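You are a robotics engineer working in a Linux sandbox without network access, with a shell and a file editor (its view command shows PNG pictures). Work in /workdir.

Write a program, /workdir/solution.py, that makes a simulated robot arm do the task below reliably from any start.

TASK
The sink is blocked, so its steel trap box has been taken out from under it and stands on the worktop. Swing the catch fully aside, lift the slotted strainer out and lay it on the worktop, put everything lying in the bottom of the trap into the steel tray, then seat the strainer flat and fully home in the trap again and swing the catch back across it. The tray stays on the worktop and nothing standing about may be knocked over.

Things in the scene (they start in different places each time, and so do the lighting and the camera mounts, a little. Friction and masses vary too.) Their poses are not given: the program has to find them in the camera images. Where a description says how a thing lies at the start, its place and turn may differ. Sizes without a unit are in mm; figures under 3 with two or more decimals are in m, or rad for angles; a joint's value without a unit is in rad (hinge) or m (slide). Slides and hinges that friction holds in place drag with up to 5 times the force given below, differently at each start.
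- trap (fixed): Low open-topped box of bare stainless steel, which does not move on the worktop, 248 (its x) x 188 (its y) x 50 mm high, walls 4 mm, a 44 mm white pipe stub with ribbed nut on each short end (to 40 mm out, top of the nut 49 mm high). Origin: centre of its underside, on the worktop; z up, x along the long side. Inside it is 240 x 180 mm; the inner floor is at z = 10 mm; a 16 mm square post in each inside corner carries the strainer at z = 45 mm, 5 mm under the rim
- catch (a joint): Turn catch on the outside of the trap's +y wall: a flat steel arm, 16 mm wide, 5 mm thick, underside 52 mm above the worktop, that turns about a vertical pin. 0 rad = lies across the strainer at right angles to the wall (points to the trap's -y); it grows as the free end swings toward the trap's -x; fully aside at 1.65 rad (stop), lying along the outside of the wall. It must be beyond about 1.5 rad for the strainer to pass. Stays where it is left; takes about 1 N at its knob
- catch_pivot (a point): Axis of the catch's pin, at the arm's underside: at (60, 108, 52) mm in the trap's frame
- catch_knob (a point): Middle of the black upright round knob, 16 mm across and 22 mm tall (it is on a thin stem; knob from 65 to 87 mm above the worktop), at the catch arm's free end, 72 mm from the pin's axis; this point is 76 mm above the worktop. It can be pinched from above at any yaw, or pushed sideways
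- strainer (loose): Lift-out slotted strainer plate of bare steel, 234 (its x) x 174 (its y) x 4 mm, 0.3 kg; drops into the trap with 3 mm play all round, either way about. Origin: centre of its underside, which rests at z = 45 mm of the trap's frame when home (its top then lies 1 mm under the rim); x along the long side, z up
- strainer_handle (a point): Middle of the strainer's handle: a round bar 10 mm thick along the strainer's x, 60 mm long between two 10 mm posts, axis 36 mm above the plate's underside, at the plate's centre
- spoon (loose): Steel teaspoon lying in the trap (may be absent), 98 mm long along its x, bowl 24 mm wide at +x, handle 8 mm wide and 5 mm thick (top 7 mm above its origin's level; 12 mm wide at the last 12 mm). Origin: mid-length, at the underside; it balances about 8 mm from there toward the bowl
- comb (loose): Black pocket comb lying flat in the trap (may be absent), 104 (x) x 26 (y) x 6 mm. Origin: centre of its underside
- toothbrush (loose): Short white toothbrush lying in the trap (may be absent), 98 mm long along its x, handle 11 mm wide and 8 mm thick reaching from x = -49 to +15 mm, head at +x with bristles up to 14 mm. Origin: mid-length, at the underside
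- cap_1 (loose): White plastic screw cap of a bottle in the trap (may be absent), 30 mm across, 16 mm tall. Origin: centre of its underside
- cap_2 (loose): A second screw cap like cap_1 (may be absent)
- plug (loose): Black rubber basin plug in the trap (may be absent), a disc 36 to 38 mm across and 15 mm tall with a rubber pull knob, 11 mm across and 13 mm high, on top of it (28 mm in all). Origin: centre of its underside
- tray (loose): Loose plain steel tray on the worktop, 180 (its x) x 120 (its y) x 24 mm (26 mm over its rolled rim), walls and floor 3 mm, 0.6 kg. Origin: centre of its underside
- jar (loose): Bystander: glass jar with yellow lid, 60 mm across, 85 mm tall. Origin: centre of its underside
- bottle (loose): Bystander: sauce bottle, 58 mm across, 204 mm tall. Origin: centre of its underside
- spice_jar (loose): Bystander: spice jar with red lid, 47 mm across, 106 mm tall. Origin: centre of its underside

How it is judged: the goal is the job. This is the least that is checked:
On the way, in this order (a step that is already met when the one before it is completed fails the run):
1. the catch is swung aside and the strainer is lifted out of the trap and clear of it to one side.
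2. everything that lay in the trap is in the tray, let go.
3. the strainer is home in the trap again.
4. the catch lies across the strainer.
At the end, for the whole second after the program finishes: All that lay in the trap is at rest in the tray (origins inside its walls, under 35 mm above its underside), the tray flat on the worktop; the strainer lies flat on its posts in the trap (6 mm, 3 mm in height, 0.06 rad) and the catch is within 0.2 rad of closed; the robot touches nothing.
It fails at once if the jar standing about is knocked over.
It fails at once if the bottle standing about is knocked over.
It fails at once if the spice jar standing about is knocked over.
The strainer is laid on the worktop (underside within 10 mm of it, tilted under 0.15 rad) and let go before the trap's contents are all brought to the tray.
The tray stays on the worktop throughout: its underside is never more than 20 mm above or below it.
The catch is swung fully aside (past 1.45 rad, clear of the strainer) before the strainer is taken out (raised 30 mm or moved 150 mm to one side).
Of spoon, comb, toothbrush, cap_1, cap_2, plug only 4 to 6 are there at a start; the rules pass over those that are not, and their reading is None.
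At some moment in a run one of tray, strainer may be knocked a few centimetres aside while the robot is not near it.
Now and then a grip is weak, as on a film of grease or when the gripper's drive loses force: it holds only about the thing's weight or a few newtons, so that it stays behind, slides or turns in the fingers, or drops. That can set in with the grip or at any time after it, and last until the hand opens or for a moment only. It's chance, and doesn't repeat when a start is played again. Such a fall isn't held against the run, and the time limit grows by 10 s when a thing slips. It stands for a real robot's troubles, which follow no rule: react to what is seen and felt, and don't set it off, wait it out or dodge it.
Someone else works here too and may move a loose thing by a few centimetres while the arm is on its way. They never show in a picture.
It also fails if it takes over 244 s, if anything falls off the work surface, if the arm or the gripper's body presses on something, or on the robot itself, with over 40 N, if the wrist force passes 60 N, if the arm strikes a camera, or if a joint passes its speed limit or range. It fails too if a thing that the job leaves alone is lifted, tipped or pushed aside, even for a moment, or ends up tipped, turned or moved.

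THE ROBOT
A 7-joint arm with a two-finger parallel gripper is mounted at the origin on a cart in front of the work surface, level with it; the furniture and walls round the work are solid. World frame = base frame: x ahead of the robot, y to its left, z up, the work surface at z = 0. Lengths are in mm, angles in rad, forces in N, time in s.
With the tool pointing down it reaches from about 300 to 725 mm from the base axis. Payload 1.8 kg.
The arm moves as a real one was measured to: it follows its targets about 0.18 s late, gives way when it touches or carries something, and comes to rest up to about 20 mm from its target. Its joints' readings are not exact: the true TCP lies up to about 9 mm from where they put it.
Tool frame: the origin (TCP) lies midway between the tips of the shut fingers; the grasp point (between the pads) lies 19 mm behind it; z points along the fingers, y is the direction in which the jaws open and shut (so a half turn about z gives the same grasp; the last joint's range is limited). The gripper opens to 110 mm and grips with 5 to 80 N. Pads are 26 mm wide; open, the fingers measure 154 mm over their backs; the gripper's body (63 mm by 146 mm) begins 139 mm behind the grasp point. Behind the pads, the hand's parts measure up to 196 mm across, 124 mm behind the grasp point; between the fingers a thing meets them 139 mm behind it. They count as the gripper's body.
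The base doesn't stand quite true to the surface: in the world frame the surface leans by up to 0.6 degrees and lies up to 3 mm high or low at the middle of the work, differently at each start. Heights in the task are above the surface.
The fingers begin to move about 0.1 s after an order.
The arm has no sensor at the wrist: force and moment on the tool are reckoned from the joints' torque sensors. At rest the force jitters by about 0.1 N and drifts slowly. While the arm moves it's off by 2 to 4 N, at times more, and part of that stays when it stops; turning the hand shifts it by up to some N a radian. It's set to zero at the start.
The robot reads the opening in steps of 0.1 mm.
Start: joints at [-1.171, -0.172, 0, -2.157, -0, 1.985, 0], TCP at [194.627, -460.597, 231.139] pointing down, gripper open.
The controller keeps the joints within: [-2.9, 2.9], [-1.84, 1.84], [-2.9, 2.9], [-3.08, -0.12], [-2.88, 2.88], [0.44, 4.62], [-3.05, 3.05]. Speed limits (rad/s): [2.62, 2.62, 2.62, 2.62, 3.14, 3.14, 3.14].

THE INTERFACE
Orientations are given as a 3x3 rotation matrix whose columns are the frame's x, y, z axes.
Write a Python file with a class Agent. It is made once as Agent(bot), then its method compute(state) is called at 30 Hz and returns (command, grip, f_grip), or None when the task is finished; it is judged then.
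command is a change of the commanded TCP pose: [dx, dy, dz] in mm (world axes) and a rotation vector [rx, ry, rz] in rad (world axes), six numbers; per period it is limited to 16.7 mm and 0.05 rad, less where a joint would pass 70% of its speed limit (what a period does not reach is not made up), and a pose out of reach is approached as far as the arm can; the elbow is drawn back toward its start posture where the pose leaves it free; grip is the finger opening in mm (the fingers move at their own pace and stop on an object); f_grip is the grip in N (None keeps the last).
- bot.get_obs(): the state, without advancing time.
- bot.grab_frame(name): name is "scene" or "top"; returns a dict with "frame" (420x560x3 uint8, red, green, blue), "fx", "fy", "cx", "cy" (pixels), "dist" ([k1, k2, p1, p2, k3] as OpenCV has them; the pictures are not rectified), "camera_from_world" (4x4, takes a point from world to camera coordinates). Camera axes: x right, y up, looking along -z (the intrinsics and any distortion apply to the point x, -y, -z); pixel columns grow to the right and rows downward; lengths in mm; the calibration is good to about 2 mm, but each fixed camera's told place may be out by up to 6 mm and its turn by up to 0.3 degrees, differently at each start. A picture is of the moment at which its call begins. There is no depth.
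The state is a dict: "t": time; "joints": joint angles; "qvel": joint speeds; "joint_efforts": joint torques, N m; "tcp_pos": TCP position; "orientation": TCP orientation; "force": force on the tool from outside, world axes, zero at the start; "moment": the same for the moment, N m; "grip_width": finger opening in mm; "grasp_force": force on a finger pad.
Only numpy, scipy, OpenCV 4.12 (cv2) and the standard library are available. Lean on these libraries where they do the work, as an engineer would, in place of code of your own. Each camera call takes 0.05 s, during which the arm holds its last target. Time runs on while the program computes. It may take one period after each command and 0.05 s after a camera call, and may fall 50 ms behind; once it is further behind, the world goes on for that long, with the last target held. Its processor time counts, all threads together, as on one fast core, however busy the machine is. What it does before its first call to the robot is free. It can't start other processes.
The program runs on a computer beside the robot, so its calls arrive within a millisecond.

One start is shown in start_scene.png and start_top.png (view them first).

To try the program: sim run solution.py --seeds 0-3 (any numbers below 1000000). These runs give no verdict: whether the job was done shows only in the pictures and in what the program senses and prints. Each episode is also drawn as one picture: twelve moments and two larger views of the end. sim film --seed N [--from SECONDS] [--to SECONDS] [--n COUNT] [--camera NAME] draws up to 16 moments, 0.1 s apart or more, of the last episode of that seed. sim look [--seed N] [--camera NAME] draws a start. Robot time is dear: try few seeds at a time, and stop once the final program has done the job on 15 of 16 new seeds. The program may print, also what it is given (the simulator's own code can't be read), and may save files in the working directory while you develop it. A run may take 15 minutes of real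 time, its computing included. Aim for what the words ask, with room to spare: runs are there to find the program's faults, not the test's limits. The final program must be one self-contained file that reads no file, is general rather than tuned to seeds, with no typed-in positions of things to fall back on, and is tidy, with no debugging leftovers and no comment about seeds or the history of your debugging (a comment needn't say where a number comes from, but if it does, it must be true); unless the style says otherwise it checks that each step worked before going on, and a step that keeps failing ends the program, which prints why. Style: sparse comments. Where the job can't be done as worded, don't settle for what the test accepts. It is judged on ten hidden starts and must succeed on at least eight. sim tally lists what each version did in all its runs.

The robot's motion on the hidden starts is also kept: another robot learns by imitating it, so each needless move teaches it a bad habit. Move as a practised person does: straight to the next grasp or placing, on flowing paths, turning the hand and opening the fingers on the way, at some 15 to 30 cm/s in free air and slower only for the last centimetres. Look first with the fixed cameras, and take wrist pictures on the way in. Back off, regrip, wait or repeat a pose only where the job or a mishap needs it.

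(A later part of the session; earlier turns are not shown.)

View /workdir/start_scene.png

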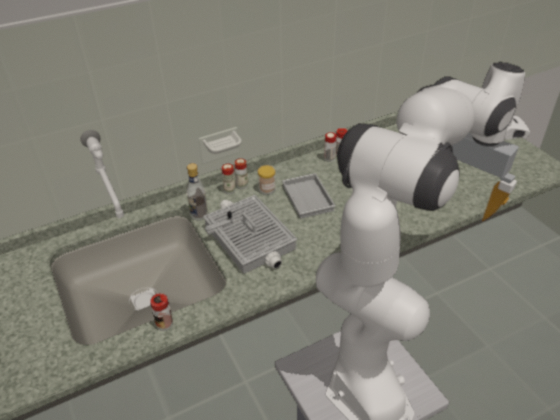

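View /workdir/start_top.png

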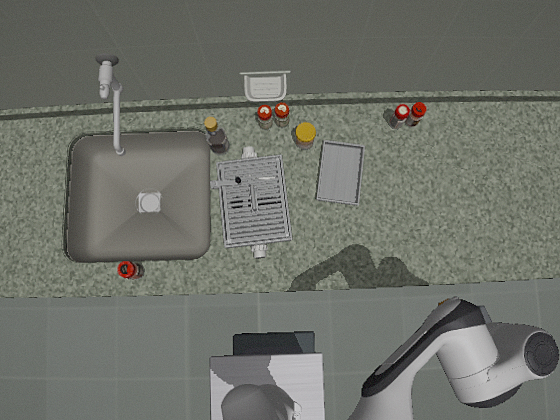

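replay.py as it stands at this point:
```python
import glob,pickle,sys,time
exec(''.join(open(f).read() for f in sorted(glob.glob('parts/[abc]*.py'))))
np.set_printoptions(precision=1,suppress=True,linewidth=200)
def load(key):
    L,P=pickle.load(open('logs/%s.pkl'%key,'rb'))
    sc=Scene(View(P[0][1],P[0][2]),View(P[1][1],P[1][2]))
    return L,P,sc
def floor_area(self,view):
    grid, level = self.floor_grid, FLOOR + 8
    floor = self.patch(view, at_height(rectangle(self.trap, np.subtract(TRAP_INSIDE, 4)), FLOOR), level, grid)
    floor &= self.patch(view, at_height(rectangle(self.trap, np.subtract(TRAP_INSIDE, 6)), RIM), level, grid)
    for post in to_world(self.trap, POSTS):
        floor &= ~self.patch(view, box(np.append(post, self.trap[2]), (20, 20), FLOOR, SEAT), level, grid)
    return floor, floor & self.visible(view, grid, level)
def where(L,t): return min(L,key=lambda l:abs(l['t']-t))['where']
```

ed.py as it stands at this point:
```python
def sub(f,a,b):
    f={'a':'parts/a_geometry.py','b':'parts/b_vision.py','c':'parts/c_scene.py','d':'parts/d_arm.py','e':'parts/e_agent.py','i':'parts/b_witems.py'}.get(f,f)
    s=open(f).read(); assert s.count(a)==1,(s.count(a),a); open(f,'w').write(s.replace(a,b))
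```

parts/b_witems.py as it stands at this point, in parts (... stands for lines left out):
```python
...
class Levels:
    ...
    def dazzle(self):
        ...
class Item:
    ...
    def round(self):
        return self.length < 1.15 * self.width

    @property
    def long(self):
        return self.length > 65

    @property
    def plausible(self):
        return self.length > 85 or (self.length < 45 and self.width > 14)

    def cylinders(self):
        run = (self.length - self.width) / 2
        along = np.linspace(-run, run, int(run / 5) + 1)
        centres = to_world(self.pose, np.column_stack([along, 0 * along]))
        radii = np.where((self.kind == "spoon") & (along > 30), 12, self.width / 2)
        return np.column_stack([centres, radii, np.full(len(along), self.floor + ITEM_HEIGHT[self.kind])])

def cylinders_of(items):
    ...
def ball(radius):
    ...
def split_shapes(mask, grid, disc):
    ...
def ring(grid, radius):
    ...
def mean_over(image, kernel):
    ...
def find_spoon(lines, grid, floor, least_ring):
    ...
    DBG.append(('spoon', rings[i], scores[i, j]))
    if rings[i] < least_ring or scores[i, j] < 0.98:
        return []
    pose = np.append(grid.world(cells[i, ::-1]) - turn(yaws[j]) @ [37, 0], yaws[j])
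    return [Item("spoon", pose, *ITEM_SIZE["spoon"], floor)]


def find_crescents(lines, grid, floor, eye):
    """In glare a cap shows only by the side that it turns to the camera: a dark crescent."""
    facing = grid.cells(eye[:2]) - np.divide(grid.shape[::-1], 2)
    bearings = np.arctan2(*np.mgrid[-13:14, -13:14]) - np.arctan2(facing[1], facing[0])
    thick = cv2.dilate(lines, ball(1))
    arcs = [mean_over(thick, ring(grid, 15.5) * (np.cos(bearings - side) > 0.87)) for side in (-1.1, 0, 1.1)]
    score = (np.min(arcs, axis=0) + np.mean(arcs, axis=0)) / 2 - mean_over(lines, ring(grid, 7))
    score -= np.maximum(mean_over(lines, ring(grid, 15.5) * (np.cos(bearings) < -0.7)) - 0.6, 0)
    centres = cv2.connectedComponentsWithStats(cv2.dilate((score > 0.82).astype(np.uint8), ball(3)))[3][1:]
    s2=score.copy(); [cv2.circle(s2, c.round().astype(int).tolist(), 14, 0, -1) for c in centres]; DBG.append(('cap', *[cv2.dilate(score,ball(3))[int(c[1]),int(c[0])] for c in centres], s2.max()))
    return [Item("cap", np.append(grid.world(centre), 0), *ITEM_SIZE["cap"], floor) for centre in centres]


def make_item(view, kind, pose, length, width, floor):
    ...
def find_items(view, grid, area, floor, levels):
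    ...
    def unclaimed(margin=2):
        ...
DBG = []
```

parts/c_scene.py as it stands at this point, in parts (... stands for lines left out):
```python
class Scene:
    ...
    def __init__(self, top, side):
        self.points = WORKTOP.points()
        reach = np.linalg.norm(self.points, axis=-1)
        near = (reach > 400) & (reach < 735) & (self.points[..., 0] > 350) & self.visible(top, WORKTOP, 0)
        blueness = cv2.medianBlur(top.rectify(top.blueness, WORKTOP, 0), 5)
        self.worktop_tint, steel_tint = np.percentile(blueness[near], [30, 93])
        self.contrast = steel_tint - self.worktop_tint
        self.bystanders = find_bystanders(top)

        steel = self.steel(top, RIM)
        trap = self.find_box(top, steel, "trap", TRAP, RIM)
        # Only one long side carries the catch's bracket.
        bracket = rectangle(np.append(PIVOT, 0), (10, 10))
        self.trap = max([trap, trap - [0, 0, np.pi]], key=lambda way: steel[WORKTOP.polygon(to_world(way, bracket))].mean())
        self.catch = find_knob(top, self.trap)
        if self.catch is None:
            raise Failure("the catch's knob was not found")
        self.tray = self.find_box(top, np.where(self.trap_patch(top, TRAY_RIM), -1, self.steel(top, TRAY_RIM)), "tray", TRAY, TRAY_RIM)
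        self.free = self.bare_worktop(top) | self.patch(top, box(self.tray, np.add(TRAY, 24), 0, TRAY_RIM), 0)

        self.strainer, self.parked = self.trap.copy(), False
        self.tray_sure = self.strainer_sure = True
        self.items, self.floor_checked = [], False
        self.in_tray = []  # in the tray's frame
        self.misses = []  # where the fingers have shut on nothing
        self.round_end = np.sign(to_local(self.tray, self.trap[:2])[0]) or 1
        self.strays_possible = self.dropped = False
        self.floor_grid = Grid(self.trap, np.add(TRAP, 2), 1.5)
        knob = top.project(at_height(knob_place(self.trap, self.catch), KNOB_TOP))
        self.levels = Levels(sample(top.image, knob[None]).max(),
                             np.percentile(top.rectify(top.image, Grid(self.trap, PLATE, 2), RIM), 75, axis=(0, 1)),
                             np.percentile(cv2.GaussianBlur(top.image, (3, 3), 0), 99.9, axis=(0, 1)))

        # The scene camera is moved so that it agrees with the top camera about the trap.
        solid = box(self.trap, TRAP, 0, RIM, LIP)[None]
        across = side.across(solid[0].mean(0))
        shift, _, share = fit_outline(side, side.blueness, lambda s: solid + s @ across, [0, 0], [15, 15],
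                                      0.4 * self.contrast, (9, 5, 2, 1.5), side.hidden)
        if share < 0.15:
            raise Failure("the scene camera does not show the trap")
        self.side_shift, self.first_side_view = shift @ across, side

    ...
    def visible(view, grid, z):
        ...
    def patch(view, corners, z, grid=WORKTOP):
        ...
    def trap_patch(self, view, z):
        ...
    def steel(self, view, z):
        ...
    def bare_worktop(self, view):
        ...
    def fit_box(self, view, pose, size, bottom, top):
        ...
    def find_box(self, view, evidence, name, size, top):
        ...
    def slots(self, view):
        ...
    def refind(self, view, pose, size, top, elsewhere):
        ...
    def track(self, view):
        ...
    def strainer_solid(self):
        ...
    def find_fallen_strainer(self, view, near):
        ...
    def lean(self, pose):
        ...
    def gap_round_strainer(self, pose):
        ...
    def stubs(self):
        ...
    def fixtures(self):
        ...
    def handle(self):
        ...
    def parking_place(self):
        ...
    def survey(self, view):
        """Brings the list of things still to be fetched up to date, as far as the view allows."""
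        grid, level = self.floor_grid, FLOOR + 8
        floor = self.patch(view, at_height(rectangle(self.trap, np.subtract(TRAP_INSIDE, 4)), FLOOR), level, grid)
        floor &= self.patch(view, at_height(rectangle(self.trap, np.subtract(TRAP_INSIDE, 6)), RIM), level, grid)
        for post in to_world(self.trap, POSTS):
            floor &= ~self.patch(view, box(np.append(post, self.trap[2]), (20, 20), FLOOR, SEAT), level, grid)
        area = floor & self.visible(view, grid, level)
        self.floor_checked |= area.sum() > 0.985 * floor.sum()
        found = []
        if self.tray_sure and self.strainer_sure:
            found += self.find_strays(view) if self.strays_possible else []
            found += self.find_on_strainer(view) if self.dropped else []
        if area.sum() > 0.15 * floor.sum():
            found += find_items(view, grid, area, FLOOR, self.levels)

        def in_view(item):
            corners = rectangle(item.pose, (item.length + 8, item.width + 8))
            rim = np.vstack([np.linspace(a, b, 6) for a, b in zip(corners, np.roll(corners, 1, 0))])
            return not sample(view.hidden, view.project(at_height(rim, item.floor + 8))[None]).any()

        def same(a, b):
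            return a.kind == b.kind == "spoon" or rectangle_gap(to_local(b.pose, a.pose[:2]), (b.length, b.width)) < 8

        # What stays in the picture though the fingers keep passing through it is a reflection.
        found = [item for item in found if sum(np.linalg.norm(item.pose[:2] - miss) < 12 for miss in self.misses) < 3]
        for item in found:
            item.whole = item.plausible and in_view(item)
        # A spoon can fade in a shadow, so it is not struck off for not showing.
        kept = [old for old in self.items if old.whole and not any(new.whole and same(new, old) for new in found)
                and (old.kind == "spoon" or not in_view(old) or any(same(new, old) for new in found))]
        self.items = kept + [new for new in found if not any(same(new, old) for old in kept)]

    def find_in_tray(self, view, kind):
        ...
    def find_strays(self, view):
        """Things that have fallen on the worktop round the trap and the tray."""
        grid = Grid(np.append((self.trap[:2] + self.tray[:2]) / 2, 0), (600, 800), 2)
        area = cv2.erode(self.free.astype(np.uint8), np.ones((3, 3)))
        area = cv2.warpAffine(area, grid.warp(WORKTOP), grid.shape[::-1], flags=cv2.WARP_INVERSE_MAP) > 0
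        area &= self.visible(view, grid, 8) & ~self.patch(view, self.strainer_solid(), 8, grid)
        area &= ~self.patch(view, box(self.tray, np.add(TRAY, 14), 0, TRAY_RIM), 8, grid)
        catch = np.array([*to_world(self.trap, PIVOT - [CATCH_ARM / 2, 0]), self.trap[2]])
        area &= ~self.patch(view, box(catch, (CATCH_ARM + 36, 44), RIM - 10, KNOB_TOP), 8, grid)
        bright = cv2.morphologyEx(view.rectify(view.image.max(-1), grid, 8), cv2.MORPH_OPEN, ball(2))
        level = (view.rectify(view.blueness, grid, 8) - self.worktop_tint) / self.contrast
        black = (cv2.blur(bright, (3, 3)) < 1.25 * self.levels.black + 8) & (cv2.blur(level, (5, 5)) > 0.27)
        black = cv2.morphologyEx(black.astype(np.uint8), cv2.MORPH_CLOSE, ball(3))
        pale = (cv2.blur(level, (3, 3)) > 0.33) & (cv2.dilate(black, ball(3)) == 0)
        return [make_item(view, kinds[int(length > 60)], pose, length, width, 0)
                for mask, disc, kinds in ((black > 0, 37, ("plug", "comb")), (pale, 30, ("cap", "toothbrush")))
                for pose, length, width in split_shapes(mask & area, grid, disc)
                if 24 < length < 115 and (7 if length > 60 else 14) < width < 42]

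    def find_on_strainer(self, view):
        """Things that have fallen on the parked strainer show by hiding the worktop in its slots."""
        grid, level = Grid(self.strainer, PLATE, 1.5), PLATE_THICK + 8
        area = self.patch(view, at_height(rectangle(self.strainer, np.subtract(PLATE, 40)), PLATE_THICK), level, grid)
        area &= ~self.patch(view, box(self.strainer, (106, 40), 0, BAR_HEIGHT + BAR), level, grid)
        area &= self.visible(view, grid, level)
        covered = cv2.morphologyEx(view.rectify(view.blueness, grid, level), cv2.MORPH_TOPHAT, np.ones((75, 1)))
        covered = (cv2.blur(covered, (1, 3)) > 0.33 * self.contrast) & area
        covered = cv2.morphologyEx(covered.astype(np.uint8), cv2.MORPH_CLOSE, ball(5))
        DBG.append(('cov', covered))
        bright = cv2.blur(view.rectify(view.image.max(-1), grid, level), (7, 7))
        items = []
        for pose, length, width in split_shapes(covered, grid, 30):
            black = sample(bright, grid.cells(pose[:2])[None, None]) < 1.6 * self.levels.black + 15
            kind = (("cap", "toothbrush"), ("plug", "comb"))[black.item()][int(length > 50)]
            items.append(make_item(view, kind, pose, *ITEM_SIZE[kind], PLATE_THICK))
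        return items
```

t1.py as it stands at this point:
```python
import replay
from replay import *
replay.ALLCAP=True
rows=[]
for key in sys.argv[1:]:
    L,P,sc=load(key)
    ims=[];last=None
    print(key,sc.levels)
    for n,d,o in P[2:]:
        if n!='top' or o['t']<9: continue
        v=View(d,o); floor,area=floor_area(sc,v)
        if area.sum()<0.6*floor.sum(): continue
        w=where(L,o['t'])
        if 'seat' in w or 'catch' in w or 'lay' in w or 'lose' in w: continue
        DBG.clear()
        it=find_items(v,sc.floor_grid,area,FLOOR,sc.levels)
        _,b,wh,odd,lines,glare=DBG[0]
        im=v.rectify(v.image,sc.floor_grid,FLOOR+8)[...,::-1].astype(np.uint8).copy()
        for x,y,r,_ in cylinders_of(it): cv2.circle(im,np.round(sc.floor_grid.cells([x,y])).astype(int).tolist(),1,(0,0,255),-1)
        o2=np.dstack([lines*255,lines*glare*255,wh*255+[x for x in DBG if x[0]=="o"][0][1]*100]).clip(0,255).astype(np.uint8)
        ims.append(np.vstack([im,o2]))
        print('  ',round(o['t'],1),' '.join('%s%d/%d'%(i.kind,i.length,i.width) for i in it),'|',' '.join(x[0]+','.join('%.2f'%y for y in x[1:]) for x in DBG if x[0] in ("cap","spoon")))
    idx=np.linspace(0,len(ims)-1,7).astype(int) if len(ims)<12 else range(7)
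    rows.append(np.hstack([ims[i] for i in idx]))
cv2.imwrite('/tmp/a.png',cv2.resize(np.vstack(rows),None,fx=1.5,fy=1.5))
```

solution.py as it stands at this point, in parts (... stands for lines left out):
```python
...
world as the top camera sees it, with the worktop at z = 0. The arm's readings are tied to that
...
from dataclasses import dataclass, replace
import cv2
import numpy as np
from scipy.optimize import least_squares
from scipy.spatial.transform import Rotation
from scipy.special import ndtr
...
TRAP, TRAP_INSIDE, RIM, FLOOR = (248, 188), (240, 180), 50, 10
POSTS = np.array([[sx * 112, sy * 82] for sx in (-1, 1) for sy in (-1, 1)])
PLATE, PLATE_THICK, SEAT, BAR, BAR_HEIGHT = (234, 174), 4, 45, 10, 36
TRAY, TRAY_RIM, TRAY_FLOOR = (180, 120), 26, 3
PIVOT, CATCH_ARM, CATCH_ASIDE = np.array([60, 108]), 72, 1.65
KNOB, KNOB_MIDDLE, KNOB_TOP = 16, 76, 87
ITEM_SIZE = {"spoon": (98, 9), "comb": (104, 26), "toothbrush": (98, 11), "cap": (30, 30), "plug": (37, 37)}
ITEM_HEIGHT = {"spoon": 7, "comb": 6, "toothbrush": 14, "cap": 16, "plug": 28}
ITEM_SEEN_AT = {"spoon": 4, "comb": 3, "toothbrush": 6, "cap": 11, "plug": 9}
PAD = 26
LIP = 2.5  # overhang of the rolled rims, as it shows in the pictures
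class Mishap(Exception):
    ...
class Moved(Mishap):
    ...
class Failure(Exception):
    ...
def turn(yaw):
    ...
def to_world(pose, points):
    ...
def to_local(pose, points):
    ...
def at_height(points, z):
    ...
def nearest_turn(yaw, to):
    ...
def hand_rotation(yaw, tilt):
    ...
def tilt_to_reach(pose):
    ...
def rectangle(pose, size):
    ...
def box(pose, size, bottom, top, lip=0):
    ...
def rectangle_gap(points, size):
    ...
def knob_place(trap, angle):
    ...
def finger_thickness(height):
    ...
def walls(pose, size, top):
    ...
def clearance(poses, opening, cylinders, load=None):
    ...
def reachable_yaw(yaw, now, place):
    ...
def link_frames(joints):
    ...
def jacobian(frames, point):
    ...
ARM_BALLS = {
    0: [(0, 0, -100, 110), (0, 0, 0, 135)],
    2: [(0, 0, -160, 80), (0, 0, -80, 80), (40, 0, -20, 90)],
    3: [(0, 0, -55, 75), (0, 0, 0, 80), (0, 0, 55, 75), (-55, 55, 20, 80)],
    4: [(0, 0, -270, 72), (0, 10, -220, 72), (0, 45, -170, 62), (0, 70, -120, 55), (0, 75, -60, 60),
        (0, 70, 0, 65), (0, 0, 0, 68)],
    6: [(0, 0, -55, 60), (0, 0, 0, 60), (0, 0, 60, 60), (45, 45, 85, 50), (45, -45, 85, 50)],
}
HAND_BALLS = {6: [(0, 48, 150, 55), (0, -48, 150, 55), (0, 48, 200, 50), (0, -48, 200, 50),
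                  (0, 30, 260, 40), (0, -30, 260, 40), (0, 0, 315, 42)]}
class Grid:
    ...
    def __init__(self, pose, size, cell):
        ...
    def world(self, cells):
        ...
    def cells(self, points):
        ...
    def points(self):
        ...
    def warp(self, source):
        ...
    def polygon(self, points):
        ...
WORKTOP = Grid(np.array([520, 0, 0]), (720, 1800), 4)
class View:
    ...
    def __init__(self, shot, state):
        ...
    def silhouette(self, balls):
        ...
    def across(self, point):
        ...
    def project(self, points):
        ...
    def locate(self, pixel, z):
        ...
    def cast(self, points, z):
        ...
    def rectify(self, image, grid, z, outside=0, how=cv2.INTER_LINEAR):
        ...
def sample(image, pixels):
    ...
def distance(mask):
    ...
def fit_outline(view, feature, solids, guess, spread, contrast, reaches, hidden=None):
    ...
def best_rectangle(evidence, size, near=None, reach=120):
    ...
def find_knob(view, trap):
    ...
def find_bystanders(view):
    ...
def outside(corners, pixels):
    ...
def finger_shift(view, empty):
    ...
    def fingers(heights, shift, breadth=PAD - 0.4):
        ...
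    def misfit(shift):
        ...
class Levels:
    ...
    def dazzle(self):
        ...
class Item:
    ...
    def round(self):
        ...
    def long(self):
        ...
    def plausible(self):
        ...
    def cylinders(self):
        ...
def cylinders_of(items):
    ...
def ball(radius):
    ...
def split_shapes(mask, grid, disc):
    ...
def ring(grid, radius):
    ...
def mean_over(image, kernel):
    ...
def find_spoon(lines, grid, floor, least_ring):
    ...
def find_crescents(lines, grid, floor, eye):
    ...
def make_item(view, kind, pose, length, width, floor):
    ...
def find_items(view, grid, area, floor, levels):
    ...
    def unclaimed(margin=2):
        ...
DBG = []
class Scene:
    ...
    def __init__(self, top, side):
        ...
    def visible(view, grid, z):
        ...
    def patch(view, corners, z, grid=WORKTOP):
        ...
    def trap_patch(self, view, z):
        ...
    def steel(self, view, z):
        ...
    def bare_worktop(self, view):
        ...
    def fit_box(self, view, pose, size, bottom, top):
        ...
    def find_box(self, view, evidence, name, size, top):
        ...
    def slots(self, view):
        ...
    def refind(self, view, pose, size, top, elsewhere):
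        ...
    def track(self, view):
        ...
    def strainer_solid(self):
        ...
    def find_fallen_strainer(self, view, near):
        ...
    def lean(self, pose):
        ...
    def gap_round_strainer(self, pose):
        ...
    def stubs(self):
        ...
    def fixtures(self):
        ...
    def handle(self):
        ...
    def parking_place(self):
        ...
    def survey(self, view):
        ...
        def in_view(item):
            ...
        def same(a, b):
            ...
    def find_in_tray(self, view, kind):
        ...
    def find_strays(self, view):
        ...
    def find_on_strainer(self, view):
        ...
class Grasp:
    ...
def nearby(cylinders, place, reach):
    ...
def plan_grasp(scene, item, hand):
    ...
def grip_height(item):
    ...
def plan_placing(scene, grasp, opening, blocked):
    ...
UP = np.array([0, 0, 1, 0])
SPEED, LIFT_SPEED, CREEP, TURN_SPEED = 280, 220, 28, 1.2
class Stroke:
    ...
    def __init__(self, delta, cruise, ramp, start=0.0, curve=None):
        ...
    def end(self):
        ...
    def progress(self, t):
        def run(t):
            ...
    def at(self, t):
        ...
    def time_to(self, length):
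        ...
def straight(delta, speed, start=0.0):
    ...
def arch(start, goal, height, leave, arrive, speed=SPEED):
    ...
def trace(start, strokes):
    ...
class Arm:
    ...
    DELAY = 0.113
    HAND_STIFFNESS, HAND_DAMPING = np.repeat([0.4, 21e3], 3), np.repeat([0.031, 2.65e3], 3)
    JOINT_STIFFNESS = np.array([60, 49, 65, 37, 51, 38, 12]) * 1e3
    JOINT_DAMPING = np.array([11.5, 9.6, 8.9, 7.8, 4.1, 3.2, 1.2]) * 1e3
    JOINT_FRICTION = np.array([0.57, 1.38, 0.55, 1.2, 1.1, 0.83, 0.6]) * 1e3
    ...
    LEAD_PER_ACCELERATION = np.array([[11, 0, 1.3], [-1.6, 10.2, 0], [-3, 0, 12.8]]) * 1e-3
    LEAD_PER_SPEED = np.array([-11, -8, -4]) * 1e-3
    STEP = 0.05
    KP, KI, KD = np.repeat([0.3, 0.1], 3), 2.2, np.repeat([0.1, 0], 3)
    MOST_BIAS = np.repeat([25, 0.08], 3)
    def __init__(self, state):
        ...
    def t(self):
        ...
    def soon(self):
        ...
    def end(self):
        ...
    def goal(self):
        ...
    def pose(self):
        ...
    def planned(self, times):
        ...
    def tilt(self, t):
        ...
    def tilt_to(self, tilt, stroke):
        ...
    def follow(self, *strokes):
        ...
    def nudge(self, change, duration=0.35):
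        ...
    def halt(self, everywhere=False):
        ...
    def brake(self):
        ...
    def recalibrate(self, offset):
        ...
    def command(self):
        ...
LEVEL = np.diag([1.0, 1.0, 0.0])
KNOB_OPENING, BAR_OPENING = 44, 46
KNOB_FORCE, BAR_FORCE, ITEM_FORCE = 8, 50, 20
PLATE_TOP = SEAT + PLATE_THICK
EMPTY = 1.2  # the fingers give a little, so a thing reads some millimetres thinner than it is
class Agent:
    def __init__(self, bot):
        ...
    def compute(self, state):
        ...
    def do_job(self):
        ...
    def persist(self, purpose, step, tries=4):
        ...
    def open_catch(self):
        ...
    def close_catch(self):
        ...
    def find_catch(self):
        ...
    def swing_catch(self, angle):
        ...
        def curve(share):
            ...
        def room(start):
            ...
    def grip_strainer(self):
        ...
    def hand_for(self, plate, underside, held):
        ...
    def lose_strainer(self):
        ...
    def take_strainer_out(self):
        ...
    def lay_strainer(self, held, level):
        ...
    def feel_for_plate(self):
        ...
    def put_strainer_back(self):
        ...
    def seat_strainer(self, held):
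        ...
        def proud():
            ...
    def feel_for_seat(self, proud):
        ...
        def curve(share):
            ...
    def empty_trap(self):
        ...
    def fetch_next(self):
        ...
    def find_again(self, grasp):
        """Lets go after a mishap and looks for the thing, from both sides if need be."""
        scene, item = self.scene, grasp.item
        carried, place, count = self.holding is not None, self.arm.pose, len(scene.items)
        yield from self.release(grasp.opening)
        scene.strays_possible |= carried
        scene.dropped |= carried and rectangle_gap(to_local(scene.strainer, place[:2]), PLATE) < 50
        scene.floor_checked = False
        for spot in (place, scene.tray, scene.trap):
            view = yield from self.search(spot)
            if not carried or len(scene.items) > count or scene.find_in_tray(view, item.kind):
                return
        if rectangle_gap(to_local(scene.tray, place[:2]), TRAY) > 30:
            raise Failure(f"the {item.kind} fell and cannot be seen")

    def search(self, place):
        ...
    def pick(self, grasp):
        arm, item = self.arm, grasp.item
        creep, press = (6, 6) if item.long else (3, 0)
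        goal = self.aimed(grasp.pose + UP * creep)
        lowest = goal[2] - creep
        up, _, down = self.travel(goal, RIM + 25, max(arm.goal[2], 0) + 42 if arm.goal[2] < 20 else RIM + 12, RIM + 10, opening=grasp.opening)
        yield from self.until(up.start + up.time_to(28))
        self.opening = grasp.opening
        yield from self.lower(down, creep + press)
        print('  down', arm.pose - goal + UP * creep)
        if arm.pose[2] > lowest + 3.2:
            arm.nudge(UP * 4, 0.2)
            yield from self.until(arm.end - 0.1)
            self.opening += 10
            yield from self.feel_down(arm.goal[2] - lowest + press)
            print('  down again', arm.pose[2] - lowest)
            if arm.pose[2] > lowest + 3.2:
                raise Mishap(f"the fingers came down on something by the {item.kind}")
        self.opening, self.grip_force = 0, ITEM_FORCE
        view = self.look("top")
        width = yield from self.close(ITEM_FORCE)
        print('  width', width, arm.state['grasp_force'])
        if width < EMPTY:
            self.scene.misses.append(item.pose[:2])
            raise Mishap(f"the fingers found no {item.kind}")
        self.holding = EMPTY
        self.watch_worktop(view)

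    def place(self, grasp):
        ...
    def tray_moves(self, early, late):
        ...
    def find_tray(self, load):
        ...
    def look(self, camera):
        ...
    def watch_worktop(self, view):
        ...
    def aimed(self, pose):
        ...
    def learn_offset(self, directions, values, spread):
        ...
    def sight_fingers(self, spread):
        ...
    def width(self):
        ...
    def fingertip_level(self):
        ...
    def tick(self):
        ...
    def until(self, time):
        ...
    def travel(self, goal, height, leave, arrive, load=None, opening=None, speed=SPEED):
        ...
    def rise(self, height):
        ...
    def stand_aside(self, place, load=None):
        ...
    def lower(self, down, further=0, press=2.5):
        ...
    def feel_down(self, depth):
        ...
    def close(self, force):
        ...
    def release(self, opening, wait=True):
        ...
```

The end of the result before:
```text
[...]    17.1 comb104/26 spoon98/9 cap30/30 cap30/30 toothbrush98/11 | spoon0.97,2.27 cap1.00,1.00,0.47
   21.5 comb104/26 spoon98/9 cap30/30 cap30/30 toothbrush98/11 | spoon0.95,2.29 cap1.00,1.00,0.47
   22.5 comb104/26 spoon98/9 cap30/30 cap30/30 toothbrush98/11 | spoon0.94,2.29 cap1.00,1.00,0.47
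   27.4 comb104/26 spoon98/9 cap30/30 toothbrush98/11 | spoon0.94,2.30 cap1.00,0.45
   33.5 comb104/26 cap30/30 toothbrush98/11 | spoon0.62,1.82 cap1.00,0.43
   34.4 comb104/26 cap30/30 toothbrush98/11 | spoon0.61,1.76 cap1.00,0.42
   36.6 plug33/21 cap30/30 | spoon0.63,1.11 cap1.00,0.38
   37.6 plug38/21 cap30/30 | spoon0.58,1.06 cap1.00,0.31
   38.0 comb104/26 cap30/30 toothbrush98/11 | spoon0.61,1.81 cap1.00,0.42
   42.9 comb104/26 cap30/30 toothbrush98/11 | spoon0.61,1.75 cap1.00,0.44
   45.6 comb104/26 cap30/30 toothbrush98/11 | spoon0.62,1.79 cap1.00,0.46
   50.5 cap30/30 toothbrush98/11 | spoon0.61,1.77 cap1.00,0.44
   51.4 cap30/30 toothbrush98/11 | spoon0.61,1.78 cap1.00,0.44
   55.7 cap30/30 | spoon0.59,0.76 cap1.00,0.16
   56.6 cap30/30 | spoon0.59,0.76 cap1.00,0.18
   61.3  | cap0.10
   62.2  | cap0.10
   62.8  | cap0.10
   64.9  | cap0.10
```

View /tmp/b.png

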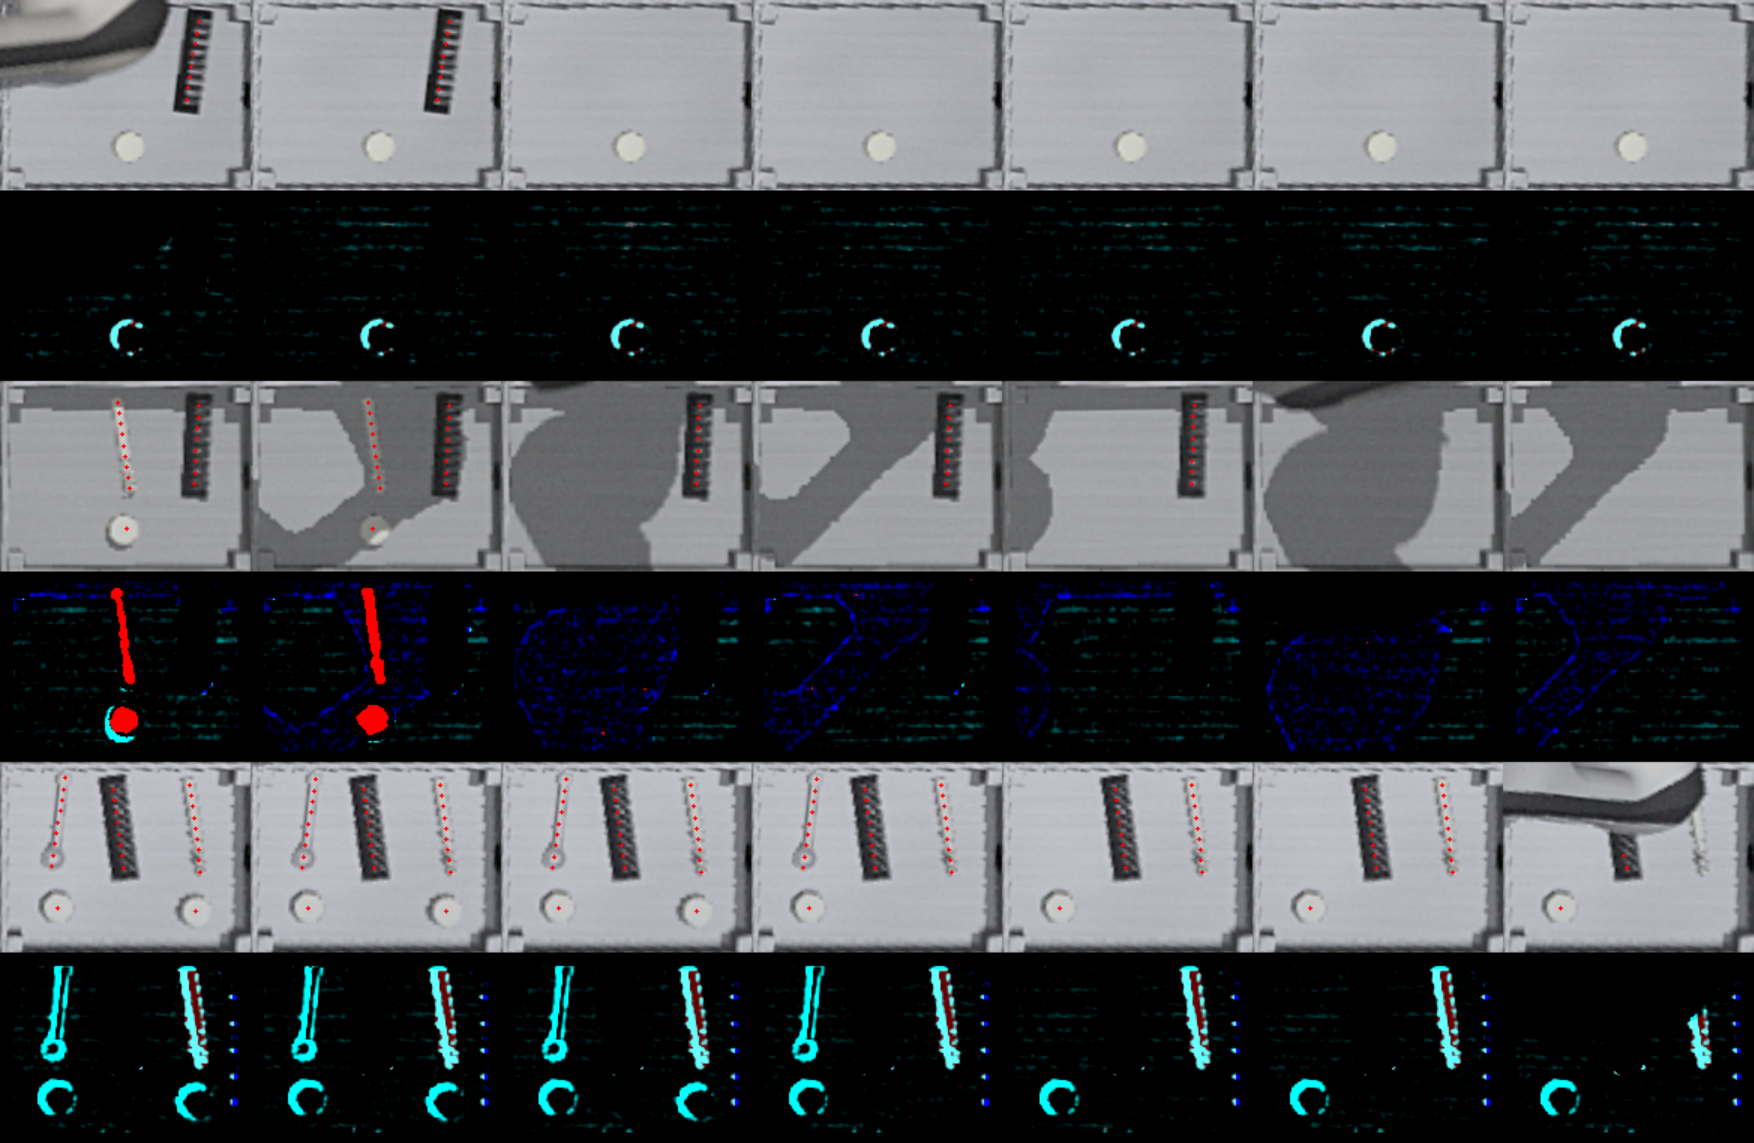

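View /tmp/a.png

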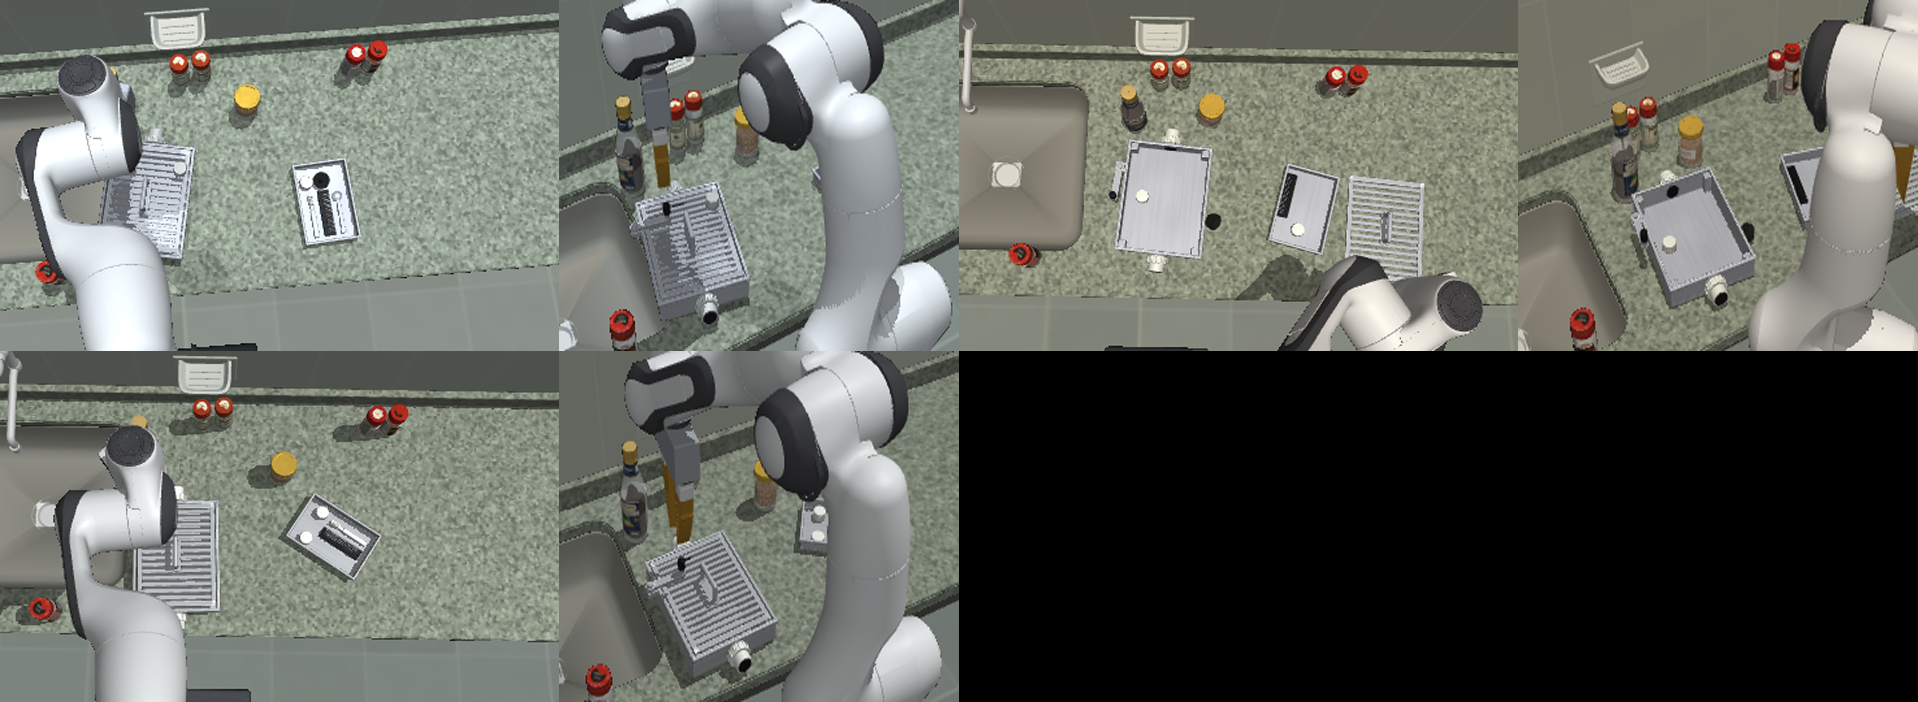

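```bash
cd /workdir; python - <<'E'
from ed import sub
s=open('parts/b_witems.py').read()
a=s.index('def find_crescents')
s=s[:a]+'''def crescents(lines, grid, eye):
    """How well each cell fits a cap that shows only by the dark side it turns to the camera."""
    facing = grid.cells(eye[:2]) - np.divide(grid.shape[::-1], 2)
    bearings = np.arctan2(*np.mgrid[-13:14, -13:14]) - np.arctan2(facing[1], facing[0])
    thick = cv2.dilate(lines, ball(1))
    arcs = [mean_over(thick, ring(grid, 15.5) * (np.cos(bearings - side) > 0.87)) for side in (-1.1, 0, 1.1)]
    return (np.min(arcs, axis=0) + np.mean(arcs, axis=0)) / 2 - mean_over(lines, ring(grid, 7))


def make_item(view, kinds, pose, length, width, floor):
    """An item, of the round or the long kind, from a patch measured 8 mm above its floor."""
    kind = kinds[int(length > 48)]
    whole = length > 85 or (length <= 48 and width > 15)
    if whole:
        length, width = ITEM_SIZE[kind]
    place = view.cast(at_height(pose[:2], floor + 8), floor + ITEM_SEEN_AT[kind])
    return Item(kind, np.append(place, pose[2]), length, width, floor, whole)


def white_patches(image, bright, area, levels):
    """White plastic differs from steel in tint or in brightness, except where the steel dazzles the camera."""
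    image = cv2.GaussianBlur(image, (0, 0), 1.4)
    exposure = cv2.morphologyEx((image / levels.white).max(-1), cv2.MORPH_CLOSE, ball(5))
    plain = area & (cv2.dilate(cv2.erode(exposure, np.ones((27, 27))), np.ones((31, 31))) < 0.965)
    if plain.mean() < 0.12:
        return np.zeros_like(area)
    tint, shade = np.log((image[..., ::2] + 3) / (image[..., 1:2] + 3)), np.log(image.mean(-1) + 1)
    lit = max(np.log(levels.steel.mean()), np.percentile(shade[area], 85))
    glow = np.minimum(cv2.morphologyEx(shade, cv2.MORPH_TOPHAT, np.ones((25, 25))), shade - lit + 0.01)
    odd = np.linalg.norm(tint - np.median(tint[plain], axis=0), axis=-1)
    odd = np.maximum(odd, np.minimum(0.4 * glow, 0.035)) * plain
    return odd > np.maximum(2.8 / np.minimum(bright + 1, 175), 0.5 * cv2.dilate(odd, ball(4)))


def find_items(view, grid, area, floor, levels):
    """The things lying on a steel floor, within `area` of the grid."""
    image = view.rectify(view.image, grid, floor + 8)
    bright = cv2.morphologyEx(cv2.GaussianBlur(image.max(-1), (0, 0), 0.8), cv2.MORPH_OPEN, ball(3))
    lit = max(levels.steel.max(), np.percentile(bright[area], 85))
    black = (bright < 0.73 * levels.black + 0.27 * lit) & area
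    black = cv2.morphologyEx(cv2.morphologyEx(black.astype(np.uint8), cv2.MORPH_OPEN, ball(2)), cv2.MORPH_CLOSE, ball(2))
    white = white_patches(image, bright, area & (cv2.dilate(black, ball(3)) == 0), levels)
    shade = np.log(cv2.GaussianBlur(view.grey, (0, 0), 0.55) + 10)
    lines = view.rectify(cv2.morphologyEx(shade, cv2.MORPH_BLACKHAT, np.ones((3, 3))), grid, floor + 4)
    lines = np.clip(lines / 0.05 - 0.15, 0, 1)
    items = [make_item(view, BLACK, *shape, floor) for shape in split_shapes(black, grid, 37)]
    white_shapes = split_shapes(white, grid, 30)

    def unclaimed(margin=2):
        usable = cv2.erode(area.astype(np.uint8), ball(margin))
        for x, y, radius, _ in cylinders_of(items):
            cv2.circle(usable, np.round(grid.cells([x, y])).astype(int).tolist(), round((radius + 7) / grid.cell), 0, -1)
        return usable

    DBG.append(('m', black, white, None, lines*unclaimed(), cv2.morphologyEx((image / levels.white).max(-1), cv2.MORPH_CLOSE, ball(5)) > 0.8))
    if levels.dazzle < 0.91:
        items += [make_item(view, WHITE, *shape, floor) for shape in white_shapes]
        return items + find_spoon(lines * unclaimed(), grid, floor, 0.55)

    # In glare the white things may show by their outlines alone, and tint can mislead.
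    outlines = lines * (cv2.morphologyEx((image / levels.white).max(-1), cv2.MORPH_CLOSE, ball(5)) > 0.8)

    def caps(least):
        score = crescents(outlines * unclaimed(), grid, view.eye)
        DBG.append(('cap', score.max()))
        peaks = (score > least) & (score > cv2.dilate(score, ball(12)) - 0.12)
        centres = cv2.connectedComponentsWithStats(cv2.dilate(peaks.astype(np.uint8), ball(5)))[3][1:]
        return [Item("cap", np.append(grid.world(centre), 0), *ITEM_SIZE["cap"], floor) for centre in centres]

    items += [make_item(view, WHITE, pose, length, width, floor) for pose, length, width in white_shapes if length == width]
    items += find_spoon(lines * unclaimed(), grid, floor, 0.72)
    items += caps(0.85)
    rods = cv2.morphologyEx(((outlines > 0.3) | white) * unclaimed(4), cv2.MORPH_CLOSE, ball(5))
    items += [make_item(view, WHITE, pose, length, width, floor)
              for pose, length, width in split_shapes(rods, grid, np.inf) if 48 < length < 115 and 6 < width < 22]
    return items + caps(0.55)


DBG = []
'''
s=s.replace('''    @property
    def plausible(self):
        return self.length > 85 or (self.length < 45 and self.width > 14)

''','')
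open('parts/b_witems.py','w').write(s)
sub('a','PAD = 26\n','BLACK, WHITE = ("plug", "comb"), ("cap", "toothbrush")\nPAD = 26\n')
sub('c','item.whole = item.plausible and in_view(item)','item.whole &= in_view(item)')
sub('c','''        return [make_item(view, kinds[int(length > 60)], pose, length, width, 0)
                for mask, disc, kinds in ((black > 0, 37, ("plug", "comb")), (pale, 30, ("cap", "toothbrush")))''','''        return [make_item(view, kinds, pose, length, width, 0)
                for mask, disc, kinds in ((black > 0, 37, BLACK), (pale, 30, WHITE))''')
sub('c','(7 if length > 60 else 14)','(7 if length > 48 else 14)')
sub('c','''        area = cv2.erode(self.free.astype(np.uint8), np.ones((3, 3)))
''','''        by_trap = rectangle_gap(to_local(self.trap, self.points), TRAP) < 35
        by_trap[self.patch(view, box(self.trap, (TRAP[0] + 100, 64), 0, RIM), 8)] = False
        area = cv2.erode(self.free.astype(np.uint8), np.ones((3, 3))) | by_trap
''')
sub('c','''        area &= ~self.patch(view, box(self.tray, np.add(TRAY, 14), 0, TRAY_RIM), 8, grid)
''','''        area &= ~self.patch(view, box(self.tray, np.add(TRAY, 14), 0, TRAY_RIM), 8, grid)
        area &= ~self.patch(view, box(self.trap, np.add(TRAP, 12), 0, RIM), 8, grid)
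''')
s=open('parts/c_scene.py').read()
a=s.index('        area = self.patch(view, at_height(rectangle(self.strainer, np.subtract(PLATE, 40))')
s=s[:a]+'''        area = self.patch(view, at_height(rectangle(self.strainer, np.subtract(PLATE, 24)), PLATE_THICK), level, grid)
        area &= ~self.patch(view, box(self.strainer, (100, 34), 0, BAR_HEIGHT + BAR), level, grid)
        area &= self.visible(view, grid, level)
        covered = cv2.morphologyEx(view.rectify(view.blueness, grid, level), cv2.MORPH_TOPHAT, np.ones((61, 1)))
        covered = ((cv2.blur(covered, (1, 3)) > 0.3 * self.contrast) & area).astype(np.uint8)
        covered = cv2.morphologyEx(cv2.morphologyEx(covered, cv2.MORPH_OPEN, np.ones((5, 1))), cv2.MORPH_CLOSE, ball(5))
        DBG.append(('cov', covered))
        shapes = [shape for shape in split_shapes(covered, grid, np.inf) if (shape[1] > 48) == self.dropped.long and shape[2] > 7]
        return [replace(self.dropped, pose=pose, floor=PLATE_THICK) for pose, _, _ in shapes[:1]]


'''
open('parts/c_scene.py','w').write(s)
sub('c','self.strays_possible = self.dropped = False','self.strays_possible = False\n        self.dropped = None  # the last thing to fall near the strainer')
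sub('e','''        scene.dropped |= carried and rectangle_gap(to_local(scene.strainer, place[:2]), PLATE) < 50
''','''        if carried and rectangle_gap(to_local(scene.strainer, place[:2]), PLATE) < 50:
            scene.dropped = item
''')
sub('e','''        creep, press = (6, 6) if item.long else (3, 0)
''','''        creep, press = (6, 6) if item.long else (3, 0)
        if grasp.room < 0:
            creep = RIM + 5 - grasp.pose[2]
''')
sub('e','''        if arm.pose[2] > lowest + 3.2:
            arm.nudge''','''        if lowest + 3.2 < arm.pose[2] < lowest + 18:
            arm.nudge''')
sub('e','''            if arm.pose[2] > lowest + 3.2:
                raise Mishap(f"the fingers came down on something by the {item.kind}")''','''        if arm.pose[2] > lowest + 3.2:
            raise Mishap(f"the fingers came down on something by the {item.kind}")''')
sub('t1.py','[x for x in DBG if x[0]=="o"][0][1]*100','0')
sub('t1.py',"'%s%d/%d'%(i.kind,i.length,i.width)","i.kind[:3]+('' if i.whole else '%d/%d'%(i.length,i.width))")
E
python t1.py 194932 192418 188634 192640 198313 189518 197806 191857 190734 191548 195166 192665 189697 195658 195273 190789| sed 's/Levels(.*//;s/spoon/s/g;s/cap0/c0/g;s/cap1/c1/g' | awk '/^[0-9]/{printf "\n%s:",$1;next}{$1="";if($0!=p)printf "%s;", $0;p=$0}'
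cat > t15.py <<'E'
from replay import *
L,P,sc=load('188634'); sc.strainer=np.array([474.5,-135.4,.01]); sc.parked=True; ims=[]
sc.dropped=Item('cap',np.zeros(3),30,30,10)
for n,d,o in P[2:]:
    if n!='top' or not 13<o['t']<63: continue
    v=View(d,o); sc.track(v); a=sc.find_on_strainer(v); c=DBG[-1][1]
    if sc.visible(v,Grid(sc.strainer,PLATE,1.5),12).mean()>.7:
        print(o['t'],[(i.kind,to_local(sc.strainer,i.pose[:2]).round()) for i in a],[(i.kind,i.pose.round()) for i in sc.find_strays(v)])
        im=v.rectify(v.image,Grid(sc.strainer,PLATE,1.5),12)[...,::-1].astype(np.uint8); ims.append(np.vstack([im,np.dstack([c*255]*3)]))
cv2.imwrite('/tmp/a.png',cv2.resize(np.hstack(ims[:10]),None,fx=1.2,fy=1.2))
L,P,sc=load('194932'); sc.strainer=np.array([492.44,-541.49,-0.09]); sc.parked=True
for n,d,o in P[2:]:
    if n!='top' or not 13<o['t']<63: continue
    v=View(d,o); sc.track(v); print([(i.kind,i.whole,to_local(sc.trap,i.pose[:2]).round().tolist()) for i in sc.find_strays(v)],end='')
E
echo; python t15.py
```

View /tmp/a.png

```text

194932: com cap | c0.10 c0.10; com cap | c0.09 c0.09; cap | c0.14 c0.14; cap | c0.12 c0.12; cap | c0.13 c0.13; cap | c0.10 c0.10; cap | c0.13 c0.13;
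192418: com cap too |; com |; |;
188634: com cap spo cap too | s0.97,2.27 c1.00 c0.12; com cap cap spo too | s0.95,2.29 c0.46 c0.10; com cap spo cap too | s0.94,2.29 c1.00 c0.11; com spo cap too | s0.94,2.30 c1.00 c0.12; com cap too | s0.62,1.82 c1.00 c0.11; com cap too | s0.61,1.76 c1.00 c0.11; plu cap too58/17 | s0.63,1.11 c1.00 c0.11; plu cap too54/17 | s0.58,1.06 c1.00 c0.10; com cap too | s0.61,1.81 c1.00 c0.10; com cap too | s0.61,1.75 c1.00 c0.10; com cap too | s0.62,1.79 c1.00 c0.10; cap too | s0.61,1.77 c1.00 c0.10; cap too | s0.61,1.78 c1.00 c0.10; cap | s0.59,0.76 c1.00 c0.11; cap | s0.59,0.76 c1.00 c0.12; | c0.11 c0.11; | c0.12 c0.12; | c0.11 c0.11; | c0.12 c0.12;
192640: com cap cap | s0.53,0.67 c1.00 c0.18; com cap | s0.53,0.66 c1.00 c0.17; com | c0.16 c0.16; | c0.20 c0.20; | c0.18 c0.18; | c0.21 c0.21; | c0.17 c0.17; | c0.18 c0.18; | c0.19 c0.19;
198313: com spo cap cap too | s0.99,2.10 c1.00 c0.08; com spo cap cap too | s0.95,2.11 c1.00 c0.08; com spo cap cap too | s0.99,2.09 c1.00 c0.08; spo | s0.98,1.02 c0.17 c0.17; | c0.04 c0.04;
189518: com cap cap too | s0.55,1.67 c1.00 c0.17; com cap cap too | s0.53,1.63 c1.00 c0.16; com cap cap too | s0.56,1.73 c1.00 c0.16; com cap cap cap | s0.57,0.81 c1.00 c0.16; com cap cap | s0.56,0.80 c1.00 c0.16; com cap | s0.56,0.76 c1.00 c0.16; com cap | s0.57,0.76 c1.00 c0.16; com cap | s0.57,0.75 c1.00 c0.16; com cap | s0.57,0.76 c1.00 c0.16; com cap | s0.57,0.77 c1.00 c0.16; com cap | s0.56,0.76 c1.00 c0.16;
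197806: com spo cap too | s0.98,2.35 c1.00 c0.05; com cap too | s0.58,1.75 c1.00 c0.07; cap too | s0.58,1.76 c1.00 c0.08; cap | s0.56,0.71 c1.00 c0.08; cap | s0.57,0.70 c1.00 c0.08; cap | s0.55,0.69 c1.00 c0.09;
191857: com cap cap too68/10 spo | s0.99,1.33; com84/21 cap spo | s0.98,1.84; com spo | s0.98,1.92; spo | s0.98,1.92; |;
190734: com cap too spo | s0.98,2.07; com cap spo | s0.99,2.04; cap spo | s0.98,2.01; cap |; |; | s0.31,0.66;
191548: cap cap spo | s0.79,1.67; cap spo | s0.78,1.68; cap |; | s0.31,0.48; | s0.31,0.51;
195166: com cap too | s0.40,0.74; com77/22 too | s0.42,0.70; com | s0.44,0.74; | s0.41,0.70; | s0.36,0.72; | s0.37,0.72;
192665: com cap too | s0.49,1.37 c1.00 c0.06; com67/24 too | s0.47,1.27 c0.49 c0.07; too | s0.45,1.37 c0.45 c0.07; | c0.08 c0.08; | c0.11 c0.11; | c0.10 c0.10;
189697: com spo cap | s0.97,1.99 c0.99 c0.18; com spo | s0.98,2.02 c0.17 c0.17; com | c0.14 c0.14; com | c0.21 c0.21; | c0.02 c0.02; | c0.03 c0.03;
195658: com cap cap too spo | s0.99,2.10; com cap cap too spo | s0.98,1.98; com cap cap too |; com cap too |; com too |; com |; |;
195273: com73/22 cap spo | s0.99,1.20; com cap spo | s0.94,2.03; cap spo | s0.95,2.03; cap |; |;
190789: com82/22 cap too82/11 |; com63/22 too57/11 |; com |; | s0.32,0.48; | s0.30,0.43; | s0.30,0.40;
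13.975 [] []
17.0583 [] [('plug', array([462., -17.,   3.]))]
19.8083 [] []
25.175 [] []
26.1583 [] []
strainer moved [ 443.4 -165.6    0. ] True
29.9583 [] []
31.475 [] []
32.525 [] []
40.5583 [('cap', array([ 65., -65.]))] []
41.1583 [('cap', array([ 65., -65.]))] []
45.625 [('cap', array([ 65., -65.]))] []
48.6417 [('cap', array([ 65., -65.]))] []
49.6583 [('cap', array([ 66., -65.]))] []
53.9083 [('cap', array([ 65., -65.]))] []
54.925 [('cap', array([ 65., -65.]))] []
59.275 [('cap', array([ 66., -65.]))] []
60.2583 [('cap', array([ 65., -65.]))] []
[][][][('plug', np.True_, [-26.0, -114.0])]tray moved [ 532.  -353.4    2.9] True
[('plug', np.True_, [-26.0, -114.0])][('plug', np.True_, [-26.0, -113.0])][][('plug', np.True_, [-27.0, -112.0])][('plug', np.True_, [-28.0, -114.0])][('plug', np.True_, [-25.0, -114.0])][][('plug', np.True_, [-26.0, -114.0])][('plug', np.True_, [-24.0, -113.0])][('plug', np.True_, [-26.0, -113.0])][('plug', np.True_, [-34.0, -117.0])][('plug', np.True_, [-36.0, -117.0])][('plug', np.True_, [-36.0, -117.0])]
```

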